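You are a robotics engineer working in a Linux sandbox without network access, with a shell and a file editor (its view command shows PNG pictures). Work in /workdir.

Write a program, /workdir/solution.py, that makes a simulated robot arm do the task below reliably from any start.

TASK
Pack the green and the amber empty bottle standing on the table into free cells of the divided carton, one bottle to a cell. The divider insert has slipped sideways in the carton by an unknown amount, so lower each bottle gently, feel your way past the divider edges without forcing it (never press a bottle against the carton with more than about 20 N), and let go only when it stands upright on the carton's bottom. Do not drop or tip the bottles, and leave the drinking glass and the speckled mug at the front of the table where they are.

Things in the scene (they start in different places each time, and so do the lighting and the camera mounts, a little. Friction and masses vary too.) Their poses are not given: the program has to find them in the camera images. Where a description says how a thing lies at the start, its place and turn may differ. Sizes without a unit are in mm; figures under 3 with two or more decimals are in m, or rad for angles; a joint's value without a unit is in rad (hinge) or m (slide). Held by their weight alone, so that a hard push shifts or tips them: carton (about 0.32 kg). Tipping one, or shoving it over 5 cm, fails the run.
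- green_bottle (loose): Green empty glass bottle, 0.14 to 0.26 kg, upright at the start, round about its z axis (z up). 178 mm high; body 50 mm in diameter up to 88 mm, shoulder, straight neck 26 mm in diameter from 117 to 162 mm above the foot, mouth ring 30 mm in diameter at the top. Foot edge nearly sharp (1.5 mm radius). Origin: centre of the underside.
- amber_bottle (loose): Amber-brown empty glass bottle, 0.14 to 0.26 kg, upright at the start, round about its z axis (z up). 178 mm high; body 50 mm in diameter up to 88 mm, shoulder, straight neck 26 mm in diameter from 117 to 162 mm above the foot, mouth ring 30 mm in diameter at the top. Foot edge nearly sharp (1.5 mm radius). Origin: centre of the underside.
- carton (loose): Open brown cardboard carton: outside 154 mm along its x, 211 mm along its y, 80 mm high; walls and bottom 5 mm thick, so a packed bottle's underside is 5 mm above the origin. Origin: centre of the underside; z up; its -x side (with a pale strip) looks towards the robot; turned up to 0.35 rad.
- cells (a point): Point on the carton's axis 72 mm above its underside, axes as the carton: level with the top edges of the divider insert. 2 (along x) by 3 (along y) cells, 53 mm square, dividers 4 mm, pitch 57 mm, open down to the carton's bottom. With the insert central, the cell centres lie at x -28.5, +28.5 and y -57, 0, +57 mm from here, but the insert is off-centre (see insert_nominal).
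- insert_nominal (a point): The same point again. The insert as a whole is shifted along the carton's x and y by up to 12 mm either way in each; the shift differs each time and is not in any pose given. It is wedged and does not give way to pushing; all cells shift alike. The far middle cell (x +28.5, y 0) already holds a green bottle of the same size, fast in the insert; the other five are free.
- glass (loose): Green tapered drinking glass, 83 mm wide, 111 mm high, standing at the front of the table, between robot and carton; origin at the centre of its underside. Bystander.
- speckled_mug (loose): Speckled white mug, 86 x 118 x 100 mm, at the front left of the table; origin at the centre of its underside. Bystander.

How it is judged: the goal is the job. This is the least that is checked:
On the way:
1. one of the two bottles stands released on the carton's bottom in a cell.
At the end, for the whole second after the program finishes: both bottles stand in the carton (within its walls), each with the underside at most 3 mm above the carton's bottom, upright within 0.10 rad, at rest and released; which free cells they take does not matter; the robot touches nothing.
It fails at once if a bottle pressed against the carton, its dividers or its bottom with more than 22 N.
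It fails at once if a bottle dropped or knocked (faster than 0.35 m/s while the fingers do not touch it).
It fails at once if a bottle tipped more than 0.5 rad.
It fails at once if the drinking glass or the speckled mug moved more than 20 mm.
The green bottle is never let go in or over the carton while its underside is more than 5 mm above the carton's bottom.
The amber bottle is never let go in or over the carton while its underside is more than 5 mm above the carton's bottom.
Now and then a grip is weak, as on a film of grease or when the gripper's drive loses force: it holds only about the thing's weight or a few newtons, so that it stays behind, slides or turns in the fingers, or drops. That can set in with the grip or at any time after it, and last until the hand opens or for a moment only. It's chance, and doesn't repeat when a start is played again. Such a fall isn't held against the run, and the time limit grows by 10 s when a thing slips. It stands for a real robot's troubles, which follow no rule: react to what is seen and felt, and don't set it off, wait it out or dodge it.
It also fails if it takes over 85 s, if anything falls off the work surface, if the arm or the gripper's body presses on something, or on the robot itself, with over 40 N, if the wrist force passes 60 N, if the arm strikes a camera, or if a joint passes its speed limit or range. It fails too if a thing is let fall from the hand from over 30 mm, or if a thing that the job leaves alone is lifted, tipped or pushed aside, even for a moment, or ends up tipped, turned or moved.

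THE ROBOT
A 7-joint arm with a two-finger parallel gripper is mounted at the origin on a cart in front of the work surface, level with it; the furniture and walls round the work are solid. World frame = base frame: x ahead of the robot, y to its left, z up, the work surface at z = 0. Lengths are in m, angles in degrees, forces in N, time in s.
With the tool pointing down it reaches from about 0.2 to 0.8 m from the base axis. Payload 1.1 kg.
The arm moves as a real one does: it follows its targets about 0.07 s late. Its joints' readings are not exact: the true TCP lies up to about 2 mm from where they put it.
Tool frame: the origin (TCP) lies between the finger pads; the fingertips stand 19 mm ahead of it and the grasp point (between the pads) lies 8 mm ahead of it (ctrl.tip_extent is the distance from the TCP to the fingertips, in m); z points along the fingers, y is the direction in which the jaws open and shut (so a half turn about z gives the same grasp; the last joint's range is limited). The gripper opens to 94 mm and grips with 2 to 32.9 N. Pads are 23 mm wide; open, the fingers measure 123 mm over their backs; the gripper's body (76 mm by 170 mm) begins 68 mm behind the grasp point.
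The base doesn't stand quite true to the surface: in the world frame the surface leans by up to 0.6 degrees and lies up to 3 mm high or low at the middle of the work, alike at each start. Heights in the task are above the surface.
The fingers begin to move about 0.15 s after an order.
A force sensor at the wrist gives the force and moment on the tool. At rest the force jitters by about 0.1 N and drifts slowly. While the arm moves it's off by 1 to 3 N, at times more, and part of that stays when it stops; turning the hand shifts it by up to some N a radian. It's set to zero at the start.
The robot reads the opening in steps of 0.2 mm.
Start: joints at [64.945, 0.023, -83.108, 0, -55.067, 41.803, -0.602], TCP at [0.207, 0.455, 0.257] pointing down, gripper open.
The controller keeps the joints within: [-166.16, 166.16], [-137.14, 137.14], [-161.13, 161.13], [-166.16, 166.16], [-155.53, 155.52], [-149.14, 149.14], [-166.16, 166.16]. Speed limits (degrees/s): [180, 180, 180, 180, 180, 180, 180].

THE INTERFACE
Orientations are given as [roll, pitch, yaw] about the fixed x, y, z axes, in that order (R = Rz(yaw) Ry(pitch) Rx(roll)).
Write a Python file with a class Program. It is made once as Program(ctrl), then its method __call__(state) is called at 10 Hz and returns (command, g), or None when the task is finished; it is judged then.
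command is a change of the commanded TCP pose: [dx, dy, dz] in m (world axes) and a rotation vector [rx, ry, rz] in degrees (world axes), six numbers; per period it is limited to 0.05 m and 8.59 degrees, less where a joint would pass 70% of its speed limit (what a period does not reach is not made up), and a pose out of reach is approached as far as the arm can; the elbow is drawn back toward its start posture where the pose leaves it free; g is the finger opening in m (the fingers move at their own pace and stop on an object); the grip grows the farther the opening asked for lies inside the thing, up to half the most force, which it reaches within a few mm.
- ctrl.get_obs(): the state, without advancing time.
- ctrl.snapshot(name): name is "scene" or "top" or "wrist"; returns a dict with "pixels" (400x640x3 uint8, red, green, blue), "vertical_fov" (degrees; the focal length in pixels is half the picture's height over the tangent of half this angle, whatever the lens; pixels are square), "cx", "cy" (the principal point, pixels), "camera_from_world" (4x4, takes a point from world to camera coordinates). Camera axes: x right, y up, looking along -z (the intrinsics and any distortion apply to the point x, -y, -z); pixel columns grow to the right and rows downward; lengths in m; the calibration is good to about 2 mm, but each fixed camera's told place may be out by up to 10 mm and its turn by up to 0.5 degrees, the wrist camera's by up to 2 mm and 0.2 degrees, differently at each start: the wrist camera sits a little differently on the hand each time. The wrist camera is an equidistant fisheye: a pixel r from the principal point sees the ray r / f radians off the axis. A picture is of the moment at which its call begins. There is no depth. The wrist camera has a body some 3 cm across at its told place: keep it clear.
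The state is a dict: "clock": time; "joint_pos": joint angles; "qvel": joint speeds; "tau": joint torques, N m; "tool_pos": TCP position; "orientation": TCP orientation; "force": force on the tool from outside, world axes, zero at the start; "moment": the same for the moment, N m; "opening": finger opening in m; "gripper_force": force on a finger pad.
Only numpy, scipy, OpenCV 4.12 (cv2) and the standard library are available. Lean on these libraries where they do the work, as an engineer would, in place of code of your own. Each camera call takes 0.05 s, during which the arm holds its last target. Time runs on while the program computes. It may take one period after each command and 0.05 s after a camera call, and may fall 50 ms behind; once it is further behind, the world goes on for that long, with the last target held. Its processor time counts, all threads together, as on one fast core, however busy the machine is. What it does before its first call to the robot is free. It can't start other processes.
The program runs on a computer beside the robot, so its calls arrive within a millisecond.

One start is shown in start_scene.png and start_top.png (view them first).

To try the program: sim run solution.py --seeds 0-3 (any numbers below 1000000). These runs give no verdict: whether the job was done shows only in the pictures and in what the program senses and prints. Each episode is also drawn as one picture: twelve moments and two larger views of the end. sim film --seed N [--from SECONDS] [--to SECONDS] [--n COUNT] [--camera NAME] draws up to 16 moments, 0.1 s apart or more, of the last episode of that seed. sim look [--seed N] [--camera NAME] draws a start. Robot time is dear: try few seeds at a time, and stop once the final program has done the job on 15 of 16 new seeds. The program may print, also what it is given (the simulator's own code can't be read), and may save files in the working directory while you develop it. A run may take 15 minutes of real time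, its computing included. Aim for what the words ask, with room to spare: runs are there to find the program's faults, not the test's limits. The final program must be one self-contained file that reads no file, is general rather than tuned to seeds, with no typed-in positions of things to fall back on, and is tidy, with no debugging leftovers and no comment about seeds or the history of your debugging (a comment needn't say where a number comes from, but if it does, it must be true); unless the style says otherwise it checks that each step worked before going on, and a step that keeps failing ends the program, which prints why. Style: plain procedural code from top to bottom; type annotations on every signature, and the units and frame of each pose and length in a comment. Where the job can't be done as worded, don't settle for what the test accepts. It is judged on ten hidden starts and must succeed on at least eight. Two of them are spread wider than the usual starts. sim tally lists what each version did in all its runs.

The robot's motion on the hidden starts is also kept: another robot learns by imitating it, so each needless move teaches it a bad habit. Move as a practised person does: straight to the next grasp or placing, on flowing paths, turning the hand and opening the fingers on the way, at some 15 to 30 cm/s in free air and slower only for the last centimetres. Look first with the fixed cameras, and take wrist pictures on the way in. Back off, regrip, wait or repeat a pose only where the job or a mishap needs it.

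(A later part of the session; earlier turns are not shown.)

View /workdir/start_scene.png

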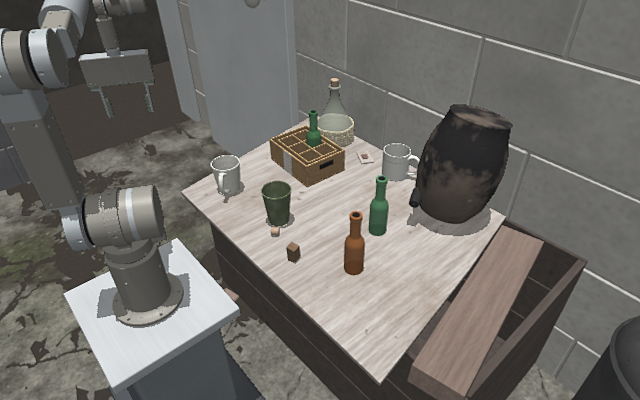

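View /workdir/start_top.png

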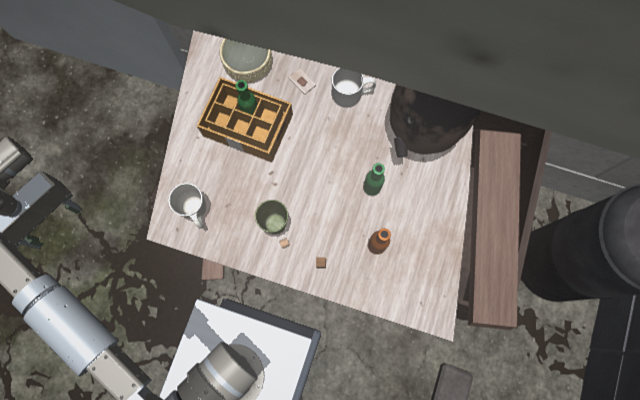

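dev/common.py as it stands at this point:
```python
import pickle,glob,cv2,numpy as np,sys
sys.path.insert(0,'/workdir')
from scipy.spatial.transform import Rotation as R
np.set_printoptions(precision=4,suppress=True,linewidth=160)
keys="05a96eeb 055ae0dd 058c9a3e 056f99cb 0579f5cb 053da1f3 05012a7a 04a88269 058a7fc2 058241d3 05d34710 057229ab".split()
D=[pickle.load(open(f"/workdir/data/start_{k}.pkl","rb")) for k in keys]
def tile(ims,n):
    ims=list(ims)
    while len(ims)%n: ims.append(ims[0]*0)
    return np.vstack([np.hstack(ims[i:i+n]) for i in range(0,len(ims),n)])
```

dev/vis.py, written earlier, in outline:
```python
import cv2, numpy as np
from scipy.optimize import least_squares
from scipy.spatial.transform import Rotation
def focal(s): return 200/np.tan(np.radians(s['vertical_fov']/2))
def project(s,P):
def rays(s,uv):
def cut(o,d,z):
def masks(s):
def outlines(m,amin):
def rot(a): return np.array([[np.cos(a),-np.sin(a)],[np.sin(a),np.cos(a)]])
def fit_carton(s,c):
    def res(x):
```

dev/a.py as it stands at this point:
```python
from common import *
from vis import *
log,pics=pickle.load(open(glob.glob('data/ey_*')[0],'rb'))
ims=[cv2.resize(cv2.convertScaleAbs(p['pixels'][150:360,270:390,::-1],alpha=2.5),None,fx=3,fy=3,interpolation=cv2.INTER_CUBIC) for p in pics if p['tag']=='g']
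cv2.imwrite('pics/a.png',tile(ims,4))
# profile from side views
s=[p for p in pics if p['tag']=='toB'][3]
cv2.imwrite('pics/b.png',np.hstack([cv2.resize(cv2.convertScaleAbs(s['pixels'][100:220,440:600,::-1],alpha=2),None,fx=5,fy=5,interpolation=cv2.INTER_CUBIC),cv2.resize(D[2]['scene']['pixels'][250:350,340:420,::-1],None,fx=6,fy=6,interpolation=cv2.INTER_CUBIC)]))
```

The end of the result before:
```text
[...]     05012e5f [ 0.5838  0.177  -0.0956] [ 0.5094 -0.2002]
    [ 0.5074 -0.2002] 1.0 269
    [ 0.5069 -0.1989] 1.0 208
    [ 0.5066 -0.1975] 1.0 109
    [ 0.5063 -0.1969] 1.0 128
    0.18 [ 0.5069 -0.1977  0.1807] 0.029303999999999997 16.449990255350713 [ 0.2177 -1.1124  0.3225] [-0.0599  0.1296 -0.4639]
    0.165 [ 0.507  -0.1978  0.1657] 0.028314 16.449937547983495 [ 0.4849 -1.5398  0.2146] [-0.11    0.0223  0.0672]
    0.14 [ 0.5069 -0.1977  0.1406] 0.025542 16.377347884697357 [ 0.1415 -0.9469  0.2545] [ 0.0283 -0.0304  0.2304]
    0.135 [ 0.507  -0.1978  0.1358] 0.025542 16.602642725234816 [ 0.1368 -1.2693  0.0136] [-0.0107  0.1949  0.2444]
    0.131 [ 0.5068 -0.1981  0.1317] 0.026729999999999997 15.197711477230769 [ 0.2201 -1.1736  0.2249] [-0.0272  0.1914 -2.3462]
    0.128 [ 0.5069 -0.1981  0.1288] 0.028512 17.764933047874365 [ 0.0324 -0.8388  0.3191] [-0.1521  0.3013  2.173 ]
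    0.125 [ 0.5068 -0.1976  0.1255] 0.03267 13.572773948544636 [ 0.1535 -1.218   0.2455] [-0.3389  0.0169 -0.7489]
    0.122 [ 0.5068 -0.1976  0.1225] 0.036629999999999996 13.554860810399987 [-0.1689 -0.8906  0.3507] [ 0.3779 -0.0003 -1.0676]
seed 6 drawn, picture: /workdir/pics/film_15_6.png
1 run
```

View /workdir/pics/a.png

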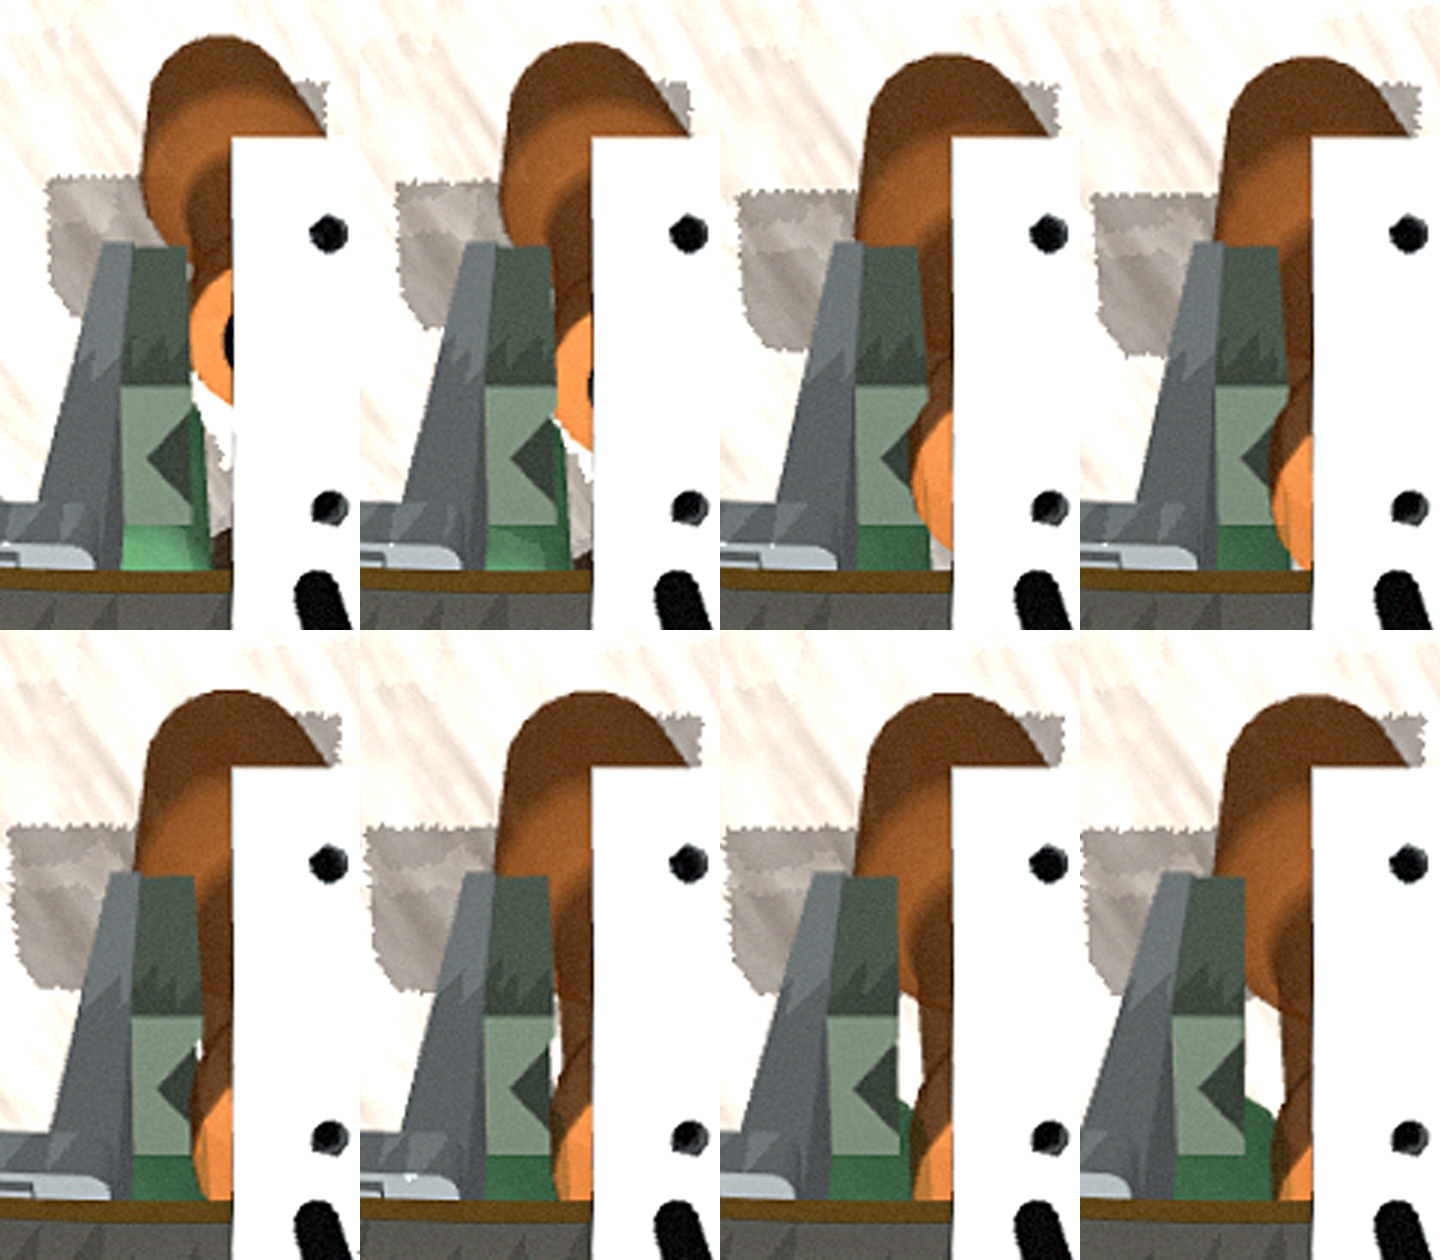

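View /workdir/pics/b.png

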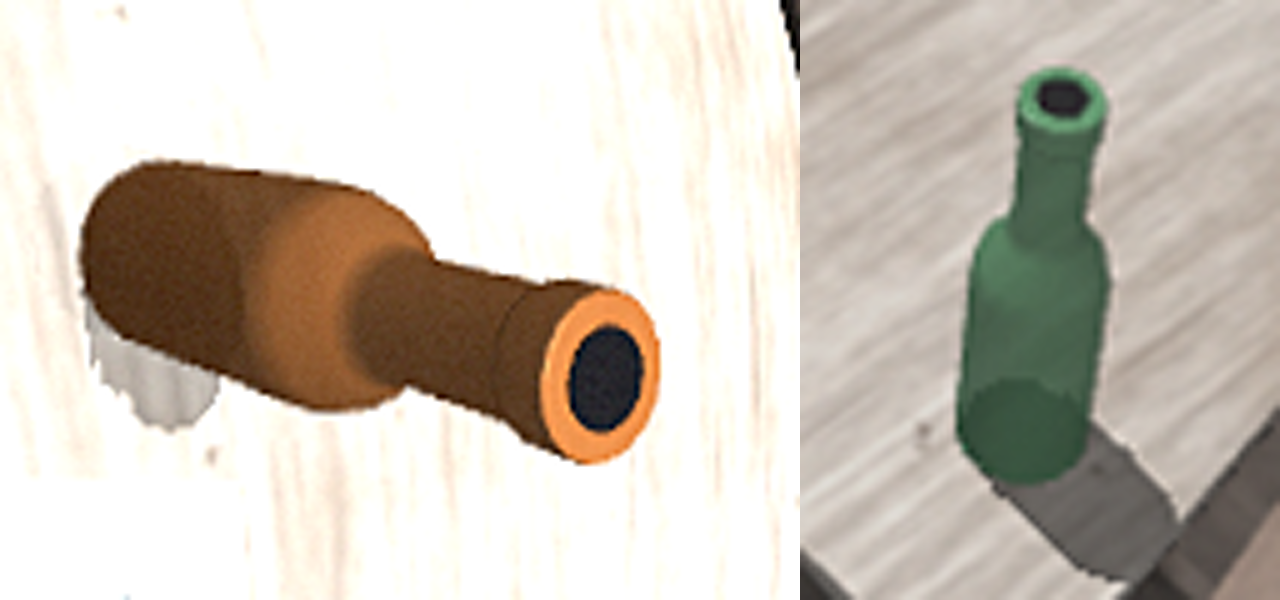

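```bash
cd /workdir; cat > dev/a.py <<'E'
from common import *
from vis import *
d=D[8]; ims=[]
for n in ('top','scene'):
    s=d[n]; im=cv2.resize(cv2.convertScaleAbs(s['pixels'][...,::-1],alpha=1.3),None,fx=2,fy=2)
    a=np.linspace(0,6.283,50)
    for (x,y,r,z) in [(0.80,-0.285,.085,0),(0.80,-0.285,.125,.15),(0.80,-0.285,.105,.25),(0.80,-0.285,.075,.33),(.83,.245,.075,.03),(.83,.245,.015,.25)]:
        cv2.polylines(im,[(project(s,np.c_[x+r*np.cos(a),y+r*np.sin(a),a*0+z])*2).astype('i4')],True,(0,0,255))
    ims.append(im[:560,350:1150])
cv2.imwrite('pics/a.png',np.hstack(ims))
E
python3 dev/a.py
```

View /workdir/pics/a.png

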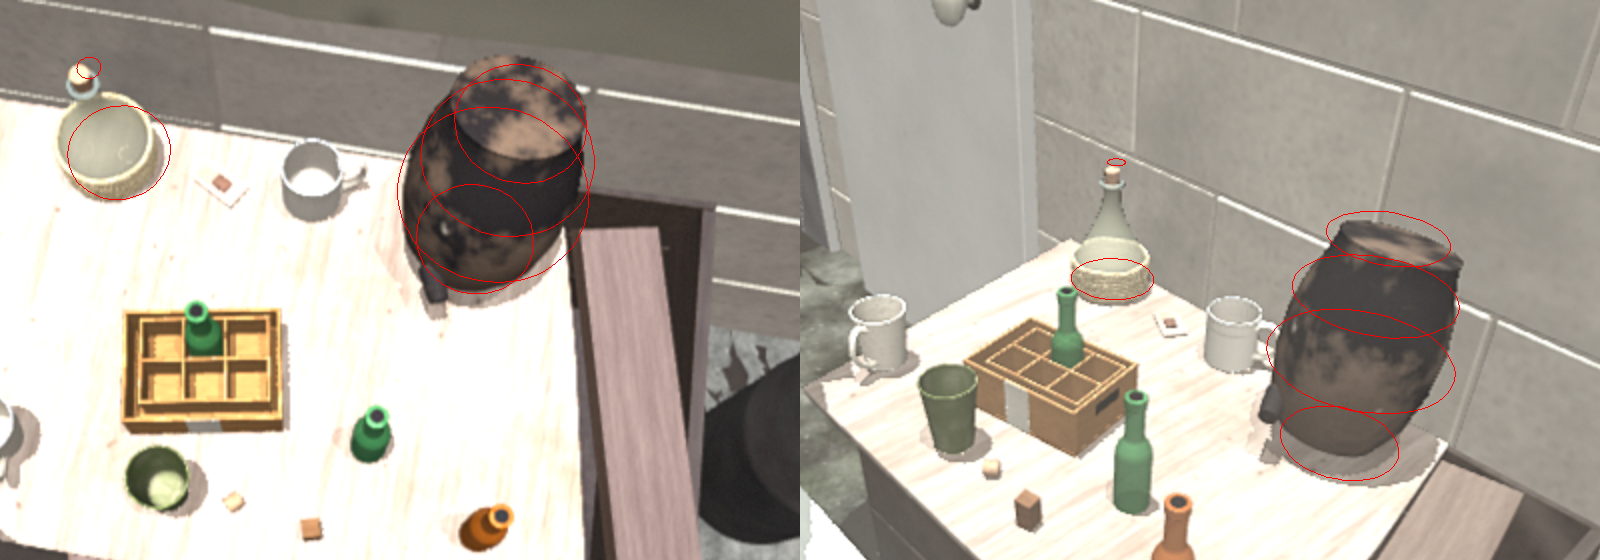

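```bash
cd /workdir; cat > dev/p1.py <<'E'
"""Pack the green and the amber bottle into two free cells of the divided carton.

The top camera finds the carton and the bottles. Wrist pictures taken on the way in refine
them and line the held bottle's foot up with its cell; the wrist force guides the rest.

Units: m, rad, N, s. Positions are in the world (base) frame unless a comment says otherwise.
A "foot" is the centre of a bottle's underside. An "insert" pose is [x, y, z, yaw] of the
middle of the divider insert, level with its top edges. A "shot" is a camera snapshot.
"""
from dataclasses import dataclass, field
from typing import Any, Generator

import cv2
import numpy as np
from numpy import ndarray
from scipy.ndimage import map_coordinates
from scipy.optimize import least_squares
from scipy.spatial.transform import Rotation

Command = tuple[ndarray, float]  # TCP change (m, degrees; world axes), finger opening (m)
Steps = Generator[Command, None, Any]

# Bottle, as rings round its axis: heights above the foot and radii (m).
RING_Z = np.array([1, 8, 16, 26, 38, 50, 62, 75, 88, 92, 96, 100, 105, 110, 117, 128, 140, 152,
                   163, 170, 177]) / 1000
RING_R = np.array([25, 25, 25, 25, 25, 25, 25, 25, 25, 24.4, 22.8, 20.5, 17.5, 14.8, 13, 13, 13,
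                   13, 15, 15, 15]) / 1000
BOTTLE_HEIGHT = 0.178
REDNESS_SIGN = {"green": -1.0, "amber": 1.0}

# Carton and insert (m; x and y in the insert's frame, heights above the table).
CARTON_SIZE = np.array([0.154, 0.211])
CARTON_BOTTOM = 0.005
INSERT_TOP = 0.072
DIVIDER_HALF_WIDTH = 0.002
DIVIDERS = (np.array([-0.057, 0.0, 0.057]), np.array([-0.0855, -0.0285, 0.0285, 0.0855]))
FILLED_CELL = np.array([0.0285, 0.0])
# The two corners nearest the robot: no bottle stands next to them, so the fingers have room.
TARGET_CELLS = (np.array([-0.0285, 0.057]), np.array([-0.0285, -0.057]))

# The part of the world within the arm's reach that is searched: centre and half size (m).
SEARCH_CENTRE = np.array([0.52, -0.03])
SEARCH_HALF = np.array([0.30, 0.50])


class Failure(Exception):
    """A step that could not be done; the message says why."""


# ---------------------------------------------------------------- camera geometry

def turn(yaw: float) -> ndarray:
    """2x2 rotation by yaw (rad)."""
    return np.array([[np.cos(yaw), -np.sin(yaw)], [np.sin(yaw), np.cos(yaw)]])


def take_shot(ctrl: Any, name: str) -> dict:
    """A snapshot, with its focal length (pixels) and lens type added."""
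    shot = ctrl.snapshot(name)
    focal = shot["pixels"].shape[0] / 2 / np.tan(np.radians(shot["vertical_fov"]) / 2)
    return dict(shot, focal=focal, fisheye=name == "wrist")


def project(shot: dict, xy: ndarray, z: float) -> ndarray:
    """Pixels (column, row) of the world points xy (..., 2) at height z."""
    pose = shot["camera_from_world"]
    point = (xy @ pose[:3, :2].T + z * pose[:3, 2] + pose[:3, 3]) * [1, -1, -1]
    off_axis = np.hypot(point[..., 0], point[..., 1]) + 1e-12
    scale = np.arctan2(off_axis, point[..., 2]) / off_axis if shot["fisheye"] else 1 / point[..., 2]
    return point[..., :2] * (shot["focal"] * scale)[..., None] + [shot["cx"], shot["cy"]]


def sight_lines(shot: dict, pixels: ndarray) -> ndarray:
    """World rays of pixels (n, 2), as (n, 2, 2): xy at z = 0, and change of xy per m of z."""
    plane = (pixels - [shot["cx"], shot["cy"]]) / shot["focal"]
    if shot["fisheye"]:
        angle = np.linalg.norm(plane, axis=1, keepdims=True) + 1e-12
        plane = plane * np.tan(angle) / angle
    pose = np.linalg.inv(shot["camera_from_world"])
    ray = np.c_[plane[:, 0], -plane[:, 1], -np.ones(len(plane))] @ pose[:3, :3].T
    slope = ray[:, :2] / ray[:, 2:]
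    return np.stack([pose[:2, 3] - slope * pose[2, 3], slope], axis=1)


def lattice(half: ndarray, step: float) -> ndarray:
    """Points (nx, ny, 2), step (m) apart, that cover -half..half (m) and include the origin."""
    axes = [np.arange(-n, n + 1) * step for n in np.round(half / step)]
    return np.stack(np.meshgrid(*axes, indexing="ij"), axis=-1)


def sample(shot: dict, image: ndarray, xy: ndarray, z: float) -> ndarray:
    """The image's values where the world points xy (a, b, 2) at height z are seen."""
    return cv2.remap(image, project(shot, xy, z).astype(np.float32), None, cv2.INTER_LINEAR)


def peak(score: ndarray) -> tuple:
    """Index of the largest value."""
    return np.unravel_index(np.argmax(score), score.shape)


# ---------------------------------------------------------------- finding the carton and its insert

def find_carton(shot: dict) -> ndarray:
    """Rough insert pose from a fixed camera: the carton is the big, strongly coloured box."""
    saturation = cv2.cvtColor(cv2.blur(shot["pixels"], (3, 3)), cv2.COLOR_RGB2HSV)[..., 1]
    coloured = np.clip((saturation.astype(np.float32) - 45) / 35, 0, 1)
    step = 0.004
    xy = SEARCH_CENTRE + lattice(SEARCH_HALF + 0.14, step)
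    plan_view = sample(shot, coloured, xy, 0.05)
    best_score, best = 0.0, None
    for yaw in np.arange(-0.6, 0.61, 0.04):
        outside = (np.abs(lattice(np.array([0.14, 0.14]), step) @ turn(yaw)) - CARTON_SIZE / 2).max(-1)
        box, margin = outside < 0, (outside > 0.004) & (outside < 0.02)
        template = box / box.sum() - 0.5 * margin / margin.sum()
        score = cv2.filter2D(plan_view, -1, template, borderType=cv2.BORDER_CONSTANT)
        if score.max() > best_score:
            best_score, best = score.max(), np.r_[xy[peak(score)], INSERT_TOP, yaw]
    if best_score < 0.45:
        raise Failure("the carton is not in the top camera's picture")
    return best


def log_brightness(shot: dict) -> ndarray:
    """Log of the red channel, in which contrast is alike in light and in shadow."""
    return np.log(shot["pixels"][..., 0].astype(np.float32) + 8)


def match_insert(shot: dict, guess: ndarray) -> ndarray:
    """Insert pose within 24 mm of the guess whose grid best covers thin bright lines."""
    step, reach = 0.002, 0.024
    half = np.array([DIVIDERS[0][-1], DIVIDERS[1][-1]]) + step
    grid = lattice(half, step)
    template = np.zeros(grid.shape[:2], np.float32)
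    for axis in (0, 1):
        template[np.abs(grid[..., axis, None] - DIVIDERS[axis]).min(-1) < DIVIDER_HALF_WIDTH] = 1
    brightness, shifts = log_brightness(shot), lattice(np.array([reach, reach]), step)
    best_score, best = -np.inf, guess
    for yaw in guess[3] + np.arange(-0.075, 0.08, 0.025):
        view = sample(shot, brightness, guess[:2] + lattice(half + reach, step) @ turn(yaw).T, guess[2])
        ridges = np.minimum(cv2.morphologyEx(view, cv2.MORPH_TOPHAT, np.ones((5, 5))), 0.4)
        score = cv2.matchTemplate(ridges, template, cv2.TM_CCOEFF)
        if score.max() > best_score:
            best_score = score.max()
            best = np.r_[guess[:2] + turn(yaw) @ shifts[peak(score)], guess[2], yaw]
    return best


def fit_insert(shot: dict, guess: ndarray) -> ndarray | None:
    """Insert pose fitted to the edges of the divider tops in a wrist shot; None if not seen."""
    edges = np.array([(axis, line, side, along) for axis in (0, 1) for line in DIVIDERS[axis]
                      for side in (-1, 1)
                      for along in np.arange(DIVIDERS[1 - axis][0] + 0.005, DIVIDERS[1 - axis][-1], 0.003)])
    axis, line, side, along = edges.T
    normal = np.c_[1 - axis, axis]  # insert frame
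    points = normal * (line + side * DIVIDER_HALF_WIDTH)[:, None] + normal[:, ::-1] * along[:, None]
    brightness = cv2.GaussianBlur(log_brightness(shot), (0, 0), 0.6)
    insert = guess
    for reach in (0.0035, 0.002):
        offsets = np.arange(-reach, reach + 1e-6, 0.0002)
        across = points[:, None] + (normal * side[:, None])[:, None] * offsets[:, None]
        across = insert[:2] + across @ turn(insert[3]).T
        profile = sample(shot, brightness, across, insert[2])
        fall = cv2.blur(profile[:, :-6] - profile[:, 6:], (3, 1))
        steepest = fall.argmax(axis=1)
        seen = (fall.max(axis=1) > 0.1) & (steepest > 0) & (steepest < fall.shape[1] - 1)
        if seen.sum() < 120:
            return None
        lines = sight_lines(shot, project(shot, across[seen, steepest[seen] + 3], insert[2]))

        def misfit(p: ndarray) -> ndarray:
            """Edge errors (mm) for the insert pose p[:4] and the dividers' half width p[4] (m)."""
            local = (lines[:, 0] + lines[:, 1] * p[2] - p[:2]) @ turn(p[3])
            return ((local * normal[seen]).sum(axis=1) - line[seen] - side[seen] * p[4]) * 1000

        fit = least_squares(misfit, np.r_[insert, DIVIDER_HALF_WIDTH], loss="cauchy", f_scale=0.3,
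                            x_scale=0.002, max_nfev=15)
        insert = fit.x[:4]
    agreeing = axis[seen][np.abs(fit.fun) < 0.5]
    if min((agreeing == 0).sum(), (agreeing == 1).sum()) < 45 or abs(insert[2] - INSERT_TOP) > 0.012:
        return None
    return insert


def cell_centre(insert: ndarray, cell: ndarray) -> ndarray:
    """World xy of a point given in the insert's frame."""
    return insert[:2] + turn(insert[3]) @ cell


# ---------------------------------------------------------------- finding the bottles

def bottle_tint(shot: dict, colour: str) -> ndarray:
    """An image that is higher on a bottle of this colour than on the table or the carton."""
    red, green, _ = cv2.split(shot["pixels"].astype(np.float32))
    return REDNESS_SIGN[colour] * (red - green) / (red + green + 10)


def find_bottle(shot: dict, colour: str, insert: ndarray) -> ndarray | None:
    """Rough foot of the bottle standing outside the carton, from a fixed camera."""
    step = 0.004
    xy = SEARCH_CENTRE + lattice(SEARCH_HALF, step)
    tint = bottle_tint(shot, colour)
    radius = np.linalg.norm(lattice(np.array([0.024, 0.024]), step), axis=-1)
    layers = []
    for z in (0.005, 0.045, 0.085, 0.125, 0.16):
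        disc = radius < np.interp(z, RING_Z, RING_R) - 0.002
        layers.append(cv2.filter2D(sample(shot, tint, xy, z), -1, disc / disc.sum()))
    score = np.mean(layers, axis=0)
    score -= np.median(score)
    score[(np.abs((xy - insert[:2]) @ turn(insert[3])) < CARTON_SIZE / 2 + 0.01).all(axis=-1)] = 0
    print(colour,round(score.max(),3),end=' ') #DBG
    return np.r_[xy[peak(score)], 0.0] if score.max() > 0.08 else None


def outline_gaps(lines: ndarray, foot: ndarray, lean: ndarray) -> ndarray:
    """How far (m) each sight line passes outside a bottle whose axis moves by lean (xy) per m of z."""
    at_foot = lines[:, 0] + lines[:, 1] * foot[2] - foot[:2]
    slope = lines[:, 1] - lean
    distance = np.hypot(at_foot[:, :1] + slope[:, :1] * RING_Z, at_foot[:, 1:] + slope[:, 1:] * RING_Z)
    return (distance - RING_R).min(axis=1)


def tint_edges(shot: dict, colour: str, foot: ndarray) -> ndarray:
    """Colour edges near the bottle, as (2, n, 2, 2): their sight lines, and those a pixel inward."""
    tint = cv2.GaussianBlur(bottle_tint(shot, colour), (0, 0), 1.1)
    gx, gy = cv2.Sobel(tint, -1, 1, 0, scale=1 / 8), cv2.Sobel(tint, -1, 0, 1, scale=1 / 8)
    edges = cv2.Canny((gx * 1e4).astype(np.int16), (gy * 1e4).astype(np.int16), 90, 160, L2gradient=True)
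    rows, columns = np.nonzero(edges)
    pixels = np.c_[columns, rows].astype(float)
    near = np.abs(outline_gaps(sight_lines(shot, pixels), foot, np.zeros(2))) < 0.03
    pixels, inward = pixels[near], np.c_[gx[rows, columns], gy[rows, columns]][near]
    inward /= np.linalg.norm(inward, axis=1, keepdims=True)
    strength = cv2.magnitude(gx, gy)
    before, at, after = (map_coordinates(strength, (pixels + k * inward).T[::-1], order=1) for k in (-1, 0, 1))
    pixels += inward * np.clip((after - before) / (2 * (2 * at - before - after) + 1e-9), -0.5, 0.5)[:, None]
    return np.stack([sight_lines(shot, pixels), sight_lines(shot, pixels + inward)])


def on_outline(edges: ndarray, foot: ndarray, lean: ndarray, tolerance: float) -> ndarray:
    """Which edges lie within tolerance (m) of the bottle's outline and face the same way."""
    gap = outline_gaps(edges[0], foot, lean)
    return (np.abs(gap) < tolerance) & (gap - outline_gaps(edges[1], foot, lean) > 0.0003)


def fit_bottle(edges: ndarray, guess: ndarray, reach: float, neck: ndarray | None = None) -> ndarray | None:
    """Foot, within reach (m) of the guess, that fits the edges; None if too few of them agree.

    A standing bottle is upright and its height is fitted too. A held one keeps the guessed
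    height and leans so that its axis passes through the world point neck.
    """
    def lean(foot: ndarray) -> ndarray:
        return np.zeros(2) if neck is None else (neck[:2] - foot[:2]) / (neck[2] - foot[2])

    some = edges[:, ::edges.shape[1] // 150 + 1]
    trials = [guess + np.r_[shift, 0] for shift in lattice(np.array([reach, reach]), 0.004).reshape(-1, 2)]
    foot = max(trials, key=lambda trial: on_outline(some, trial, lean(trial), 0.0025).sum())
    height_weight = 0.5 if neck is None else 20.0
    for tolerance in (0.004, 0.0015):
        lines = edges[0, on_outline(edges, foot, lean(foot), tolerance)]
        if len(lines) < 45:
            return None

        def misfit(p: ndarray) -> ndarray:
            """Errors (mm) for the foot p[:3] and the outline's apparent swelling p[3] (m)."""
            return 1000 * np.r_[outline_gaps(lines, p[:3], lean(p)) - p[3], height_weight * (p[2] - guess[2]), p[3]]

        fit = least_squares(misfit, np.r_[foot, 0], loss="soft_l1", f_scale=0.4, x_scale=0.002, max_nfev=12)
        foot = fit.x[:3]
    print('   [n',edges.shape[1],len(lines),'bias %.2f rms %.2f]'%(fit.x[3]*1e3,fit.fun.std()),end=' ') #DBG
    return foot
E
cat > dev/a.py <<'E'
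from common import *
from p1 import *
import time
def S(s,f=False): return dict(s,focal=200/np.tan(np.radians(s['vertical_fov']/2)),fisheye=f)
def drawgrid(im,s,I,k=1):
    for ax in (0,1):
        for l in DIVIDERS[ax]:
            t=np.linspace(DIVIDERS[1-ax][0],DIVIDERS[1-ax][-1],12); p=np.c_[t*0+l,t] if ax==0 else np.c_[t,t*0+l]
            cv2.polylines(im,[((project(s,I[:2]+p@turn(I[3]).T,I[2])+.5)*k*8-4).astype('i4')],False,(255,0,0),1,cv2.LINE_AA,3)
ims=[]
for d in D:
    s=S(d['top']); t=time.process_time(); C=find_carton(s); I=match_insert(s,C); B=[find_bottle(s,c,C) for c in REDNESS_SIGN]
    print(C,I,B,time.process_time()-t)
    im=s['pixels'][...,::-1].copy(); drawgrid(im,s,I)
    for b in B: cv2.circle(im,project(s,b[:2],.178).round().astype(int),2,(255,255,0),-1)
    ims.append(im[10:350,130:500])
cv2.imwrite('pics/a.png',tile(ims,4))
for f in sorted(glob.glob('data/ex_*')):
    log,pics=pickle.load(open(f,'rb'))
    s=S(pics[0]); C=find_carton(s); I0=match_insert(s,C); B=find_bottle(s,'amber',C); print(I0,B)
    E=[]
    for p in pics:
        if not p['fisheye']: continue
        s=S(p,True); t=time.process_time(); m=match_insert(s,I0); I=fit_insert(s,m); print(p['tag'],p['st']['tool_pos'],I,'%.3f'%(time.process_time()-t),end=' ')
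        t=time.process_time()
        if p['tag'] in('toB','above','down'):
            e=tint_edges(s,'amber',B); print(fit_bottle(e,B,.024),end=' '); E.append(e)
        if p['tag'] in('grip','lift','carry','hover'):
            st=p['st']; Rm=R.from_euler('xyz',st['orientation'],degrees=True).as_matrix(); g=st['tool_pos']+Rm@[0,0,.151]
            b=fit_bottle(tint_edges(s,'amber',g),g,.012,st['tool_pos']); print(None if b is None else (b-st['tool_pos'])@Rm,end=' ')
        print('%.3f'%(time.process_time()-t))
    print(fit_bottle(np.concatenate(E[3:6],1),B,.024))
E
OMP_NUM_THREADS=1 python3 dev/a.py
```

View /workdir/pics/a.png

```text
green 0.297 amber 0.176 [ 0.532  0.13   0.072 -0.36 ] [ 0.5384  0.1362  0.072  -0.335 ] [array([ 0.528, -0.242,  0.   ]), array([ 0.444, -0.182,  0.   ])] 0.33496890299999993
green 0.305 amber 0.177 [0.512 0.194 0.072 0.32 ] [0.4987 0.1833 0.072  0.32  ] [array([ 0.416, -0.178,  0.   ]), array([ 0.5  , -0.038,  0.   ])] 0.33428254
green 0.275 amber 0.195 [ 0.64   0.062  0.072 -0.28 ] [ 0.6348  0.0656  0.072  -0.28  ] [array([ 0.36 , -0.418,  0.   ]), array([ 0.564, -0.126,  0.   ])] 0.25815995
green 0.269 amber 0.178 [0.636 0.002 0.072 0.   ] [ 0.6203 -0.0032  0.072   0.075 ] [array([ 0.496, -0.186,  0.   ]), array([ 0.5 , -0.37,  0.  ])] 0.24649425000000025
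green 0.306 amber 0.188 [ 0.568  0.206  0.072 -0.32 ] [ 0.5663  0.2003  0.072  -0.295 ] [array([ 0.46 , -0.382,  0.   ]), array([ 0.52 , -0.046,  0.   ])] 0.26291284400000015
green 0.25 amber 0.179 [ 0.552  0.09   0.072 -0.16 ] [ 0.5369  0.0843  0.072  -0.16  ] [array([ 0.34 , -0.318,  0.   ]), array([ 0.42 , -0.246,  0.   ])] 0.26788747000000024
green 0.146 amber 0.104 [ 0.588  0.182  0.072 -0.08 ] [ 0.5937  0.1775  0.072  -0.08  ] [array([ 0.408, -0.11 ,  0.   ]), array([ 0.508, -0.202,  0.   ])] 0.2911684659999998
green 0.312 amber 0.182 [ 0.544  0.114  0.072 -0.2  ] [ 0.535   0.1199  0.072  -0.2   ] [array([ 0.444, -0.162,  0.   ]), array([ 0.504, -0.358,  0.   ])] 0.2928407009999998
green 0.286 amber 0.203 [0.532 0.062 0.072 0.2  ] [0.5332 0.0561 0.072  0.2   ] [array([ 0.464, -0.182,  0.   ]), array([ 0.368, -0.338,  0.   ])] 0.28636682300000027
green 0.237 amber 0.181 [0.672 0.082 0.072 0.2  ] [0.6631 0.0865 0.072  0.175 ] [array([ 0.572, -0.27 ,  0.   ]), array([ 0.444, -0.37 ,  0.   ])] 0.30401189900000025
green 0.174 amber 0.129 [ 0.652  0.046  0.072 -0.24 ] [ 0.6431  0.036   0.072  -0.265 ] [array([ 0.428, -0.07 ,  0.   ]), array([ 0.4  , -0.338,  0.   ])] 0.2662702320000001
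green 0.305 amber 0.197 [ 0.552  0.014  0.072 -0.32 ] [ 0.5438  0.0273  0.072  -0.32  ] [array([ 0.512, -0.41 ,  0.   ]), array([ 0.38 , -0.246,  0.   ])] 0.2492402760000001
amber 0.104 [ 0.5937  0.1775  0.072  -0.08  ] [ 0.508 -0.202  0.   ]
toC [0.2214 0.4456 0.2606] [ 0.5962  0.181   0.076  -0.0874] 0.047 0.000
toC [0.2893 0.3859 0.2592] [ 0.596   0.181   0.0761 -0.0869] 0.039 0.000
toC [0.3842 0.2992 0.2591] [ 0.5958  0.1808  0.0762 -0.0861] 0.044 0.000
toC [0.4767 0.2219 0.2602] [ 0.5959  0.1804  0.0755 -0.0857] 0.039 0.000
toC [0.5304 0.1799 0.2604] [ 0.5957  0.1804  0.0756 -0.0848] 0.054 0.000
toB [0.535  0.1733 0.2608] [ 0.5957  0.1803  0.0759 -0.0844] 0.048    [n 284 226 bias -0.05 rms 0.54] [ 0.5093 -0.1955  0.0053] 0.073
toB [0.5323 0.1349 0.2579] [ 0.5956  0.1804  0.0756 -0.0853] 0.046    [n 340 256 bias 0.02 rms 0.49] [ 0.5089 -0.1969  0.0044] 0.071
toB [0.5274 0.0652 0.2537] [ 0.5955  0.1798  0.0763 -0.0847] 0.038    [n 414 305 bias -0.09 rms 0.48] [ 0.5087 -0.1975  0.0038] 0.064
toB [ 0.5218 -0.021   0.248 ] [ 0.5952  0.1796  0.0761 -0.0846] 0.039    [n 470 323 bias -0.17 rms 0.37] [ 0.5083 -0.1983  0.0026] 0.066
toB [ 0.5122 -0.1045  0.2439] [ 0.595   0.1793  0.0762 -0.0843] 0.039    [n 544 315 bias -0.48 rms 0.27] [ 0.5081 -0.1978  0.0029] 0.073
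toB [ 0.509  -0.1682  0.2376] [ 0.5948  0.1792  0.076  -0.0847] 0.040    [n 329 166 bias -0.16 rms 0.26] [ 0.5071 -0.1977 -0.0017] 0.071
above [ 0.5093 -0.2002  0.2358] [ 0.5947  0.1791  0.0758 -0.0846] 0.043    [n 520 196 bias -0.38 rms 0.19] [ 0.5074 -0.1971  0.0002] 0.070
down [ 0.5068 -0.1992  0.1966] [ 0.5947  0.1792  0.0757 -0.0847] 0.047    [n 627 225 bias -0.33 rms 0.18] [ 0.5074 -0.1971  0.0005] 0.063
down [ 0.5067 -0.1976  0.1543] [ 0.5947  0.1788  0.0759 -0.0853] 0.046    [n 918 268 bias -0.39 rms 0.32] [ 0.508  -0.1973  0.0031] 0.074
grip [ 0.5071 -0.1978  0.1509] [ 0.5947  0.1791  0.0757 -0.0849] 0.038    [n 962 204 bias -0.11 rms 0.44] [0.0003 0.0004 0.151 ] 0.041
lift [ 0.5068 -0.1977  0.1704] [ 0.5947  0.1792  0.0757 -0.0846] 0.046    [n 958 210 bias -0.11 rms 0.45] [0.0001 0.0004 0.151 ] 0.043
carry [ 0.511  -0.1766  0.2732] [ 0.5948  0.1794  0.0757 -0.0853] 0.042    [n 1160 205 bias -0.11 rms 0.43] [-0.      0.0005  0.151 ] 0.049
carry [ 0.5231 -0.0783  0.2679] [ 0.5951  0.1792  0.0764 -0.0849] 0.038    [n 943 201 bias -0.12 rms 0.43] [0.     0.0005 0.151 ] 0.046
carry [0.5348 0.0425 0.2634] [ 0.5955  0.1797  0.0763 -0.0843] 0.044    [n 1153 208 bias -0.03 rms 0.43] [0.0001 0.0006 0.151 ] 0.046
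carry [0.5488 0.1179 0.2608] [ 0.5957  0.18    0.0761 -0.0841] 0.038    [n 1114 202 bias -0.10 rms 0.44] [-0.      0.0006  0.151 ] 0.041
hover [0.5504 0.1232 0.2409] [ 0.5957  0.18    0.0761 -0.0838] 0.036    [n 1053 198 bias -0.09 rms 0.40] [-0.      0.0005  0.151 ] 0.041
hover [0.5499 0.1236 0.2403] [ 0.5956  0.1804  0.0756 -0.0848] 0.046    [n 1019 208 bias -0.03 rms 0.42] [-0.      0.0004  0.151 ] 0.046
hover [0.5499 0.1236 0.2403] [ 0.5958  0.1796  0.0762 -0.0823] 0.039    [n 1225 208 bias -0.09 rms 0.45] [-0.0002  0.0004  0.151 ] 0.042
   [n 1343 804 bias -0.51 rms 0.37] [ 0.5085 -0.1975  0.0038]
amber 0.175 [ 0.5384  0.1362  0.072  -0.335 ] [ 0.444 -0.182  0.   ]
toC [0.2187 0.443  0.26  ] [ 0.5313  0.1389  0.0753 -0.3334] 0.040 0.000
toC [0.2755 0.3737 0.259 ] [ 0.5317  0.1379  0.0743 -0.3398] 0.036 0.000
toC [0.3574 0.2756 0.2598] [ 0.5315  0.138   0.0747 -0.3375] 0.041 0.000
toC [0.4305 0.1822 0.2595] [ 0.5313  0.138   0.0749 -0.3356] 0.038 0.000
toC [0.4763 0.133  0.2605] [ 0.5312  0.138   0.0752 -0.3355] 0.030 0.000
toB [0.4802 0.1265 0.2607] [ 0.5312  0.138   0.0753 -0.335 ] 0.037    [n 382 304 bias -0.26 rms 0.55] [ 0.4495 -0.1816  0.0042] 0.064
toB [0.4781 0.0947 0.2581] [ 0.5312  0.1379  0.0752 -0.335 ] 0.038    [n 389 311 bias -0.25 rms 0.48] [ 0.4493 -0.1821  0.0039] 0.069
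toB [0.4728 0.0365 0.2537] [ 0.5311  0.1378  0.0754 -0.3346] 0.058    [n 405 322 bias -0.27 rms 0.43] [ 0.4491 -0.1824  0.0035] 0.064
toB [ 0.4669 -0.0352  0.248 ] [ 0.5309  0.1374  0.0758 -0.3338] 0.055    [n 521 331 bias -0.36 rms 0.30] [ 0.449  -0.1828  0.0032] 0.065
toB [ 0.4579 -0.1045  0.2443] [ 0.5307  0.1372  0.0758 -0.3335] 0.042    [n 474 256 bias -0.33 rms 0.28] [ 0.4487 -0.1829  0.003 ] 0.060
toB [ 0.4537 -0.1573  0.2368] [ 0.5306  0.137   0.0759 -0.3337] 0.039    [n 356 164 bias -0.19 rms 0.23] [ 0.4479 -0.1831 -0.0005] 0.057
above [ 0.4544 -0.1842  0.2357] [ 0.5305  0.1371  0.0758 -0.3327] 0.045    [n 493 195 bias -0.35 rms 0.25] [ 0.448  -0.183   0.0004] 0.066
down [ 0.4482 -0.1831  0.1979] [ 0.5304  0.1371  0.0756 -0.3328] 0.042    [n 670 222 bias -0.46 rms 0.27] [ 0.4485 -0.1831  0.002 ] 0.082
down [ 0.4475 -0.1828  0.1545] [ 0.5303  0.1368  0.0757 -0.333 ] 0.054    [n 1045 268 bias -0.53 rms 0.28] [ 0.4488 -0.1832  0.0034] 0.087
grip [ 0.448  -0.183   0.1509] [ 0.5304  0.1369  0.0757 -0.3334] 0.046    [n 1074 219 bias -0.09 rms 0.47] [0.0003 0.0002 0.151 ] 0.049
lift [ 0.4474 -0.1828  0.1704] [ 0.5304  0.1371  0.0756 -0.3326] 0.047    [n 1080 228 bias -0.07 rms 0.45] [-0.0019 -0.0001  0.151 ] 0.053
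carry [ 0.4505 -0.1674  0.2734] [ 0.5306  0.137   0.076  -0.3347] 0.045    [n 965 231 bias -0.05 rms 0.46] [-0.0021  0.0001  0.151 ] 0.054
carry [ 0.461  -0.083   0.2679] [ 0.531   0.1373  0.0759 -0.3337] 0.041    [n 1015 229 bias -0.11 rms 0.45] [-0.0021  0.0001  0.151 ] 0.046
carry [0.4692 0.0185 0.2629] [ 0.5314  0.1378  0.0757 -0.3348] 0.046    [n 1038 219 bias -0.07 rms 0.46] [-0.0021  0.0003  0.151 ] 0.050
carry [0.4822 0.0817 0.2607] [ 0.5315  0.1381  0.0753 -0.3352] 0.041    [n 1060 228 bias 0.02 rms 0.48] [-0.0021  0.0002  0.151 ] 0.054
hover [0.4835 0.0862 0.2409] [ 0.5316  0.1381  0.0754 -0.3344] 0.050    [n 1059 228 bias -0.05 rms 0.45] [-0.0021  0.0003  0.151 ] 0.054
hover [0.4832 0.0861 0.2403] [ 0.5311  0.1379  0.0752 -0.3351] 0.042    [n 983 220 bias 0.04 rms 0.45] [-0.0021  0.0002  0.151 ] 0.056
hover [0.4831 0.0866 0.2403] [ 0.5324  0.1381  0.0753 -0.3347] 0.042    [n 1225 219 bias -0.07 rms 0.45] [-0.0022  0.0001  0.151 ] 0.057
   [n 1351 751 bias -0.37 rms 0.30] [ 0.4488 -0.183   0.003 ]
```

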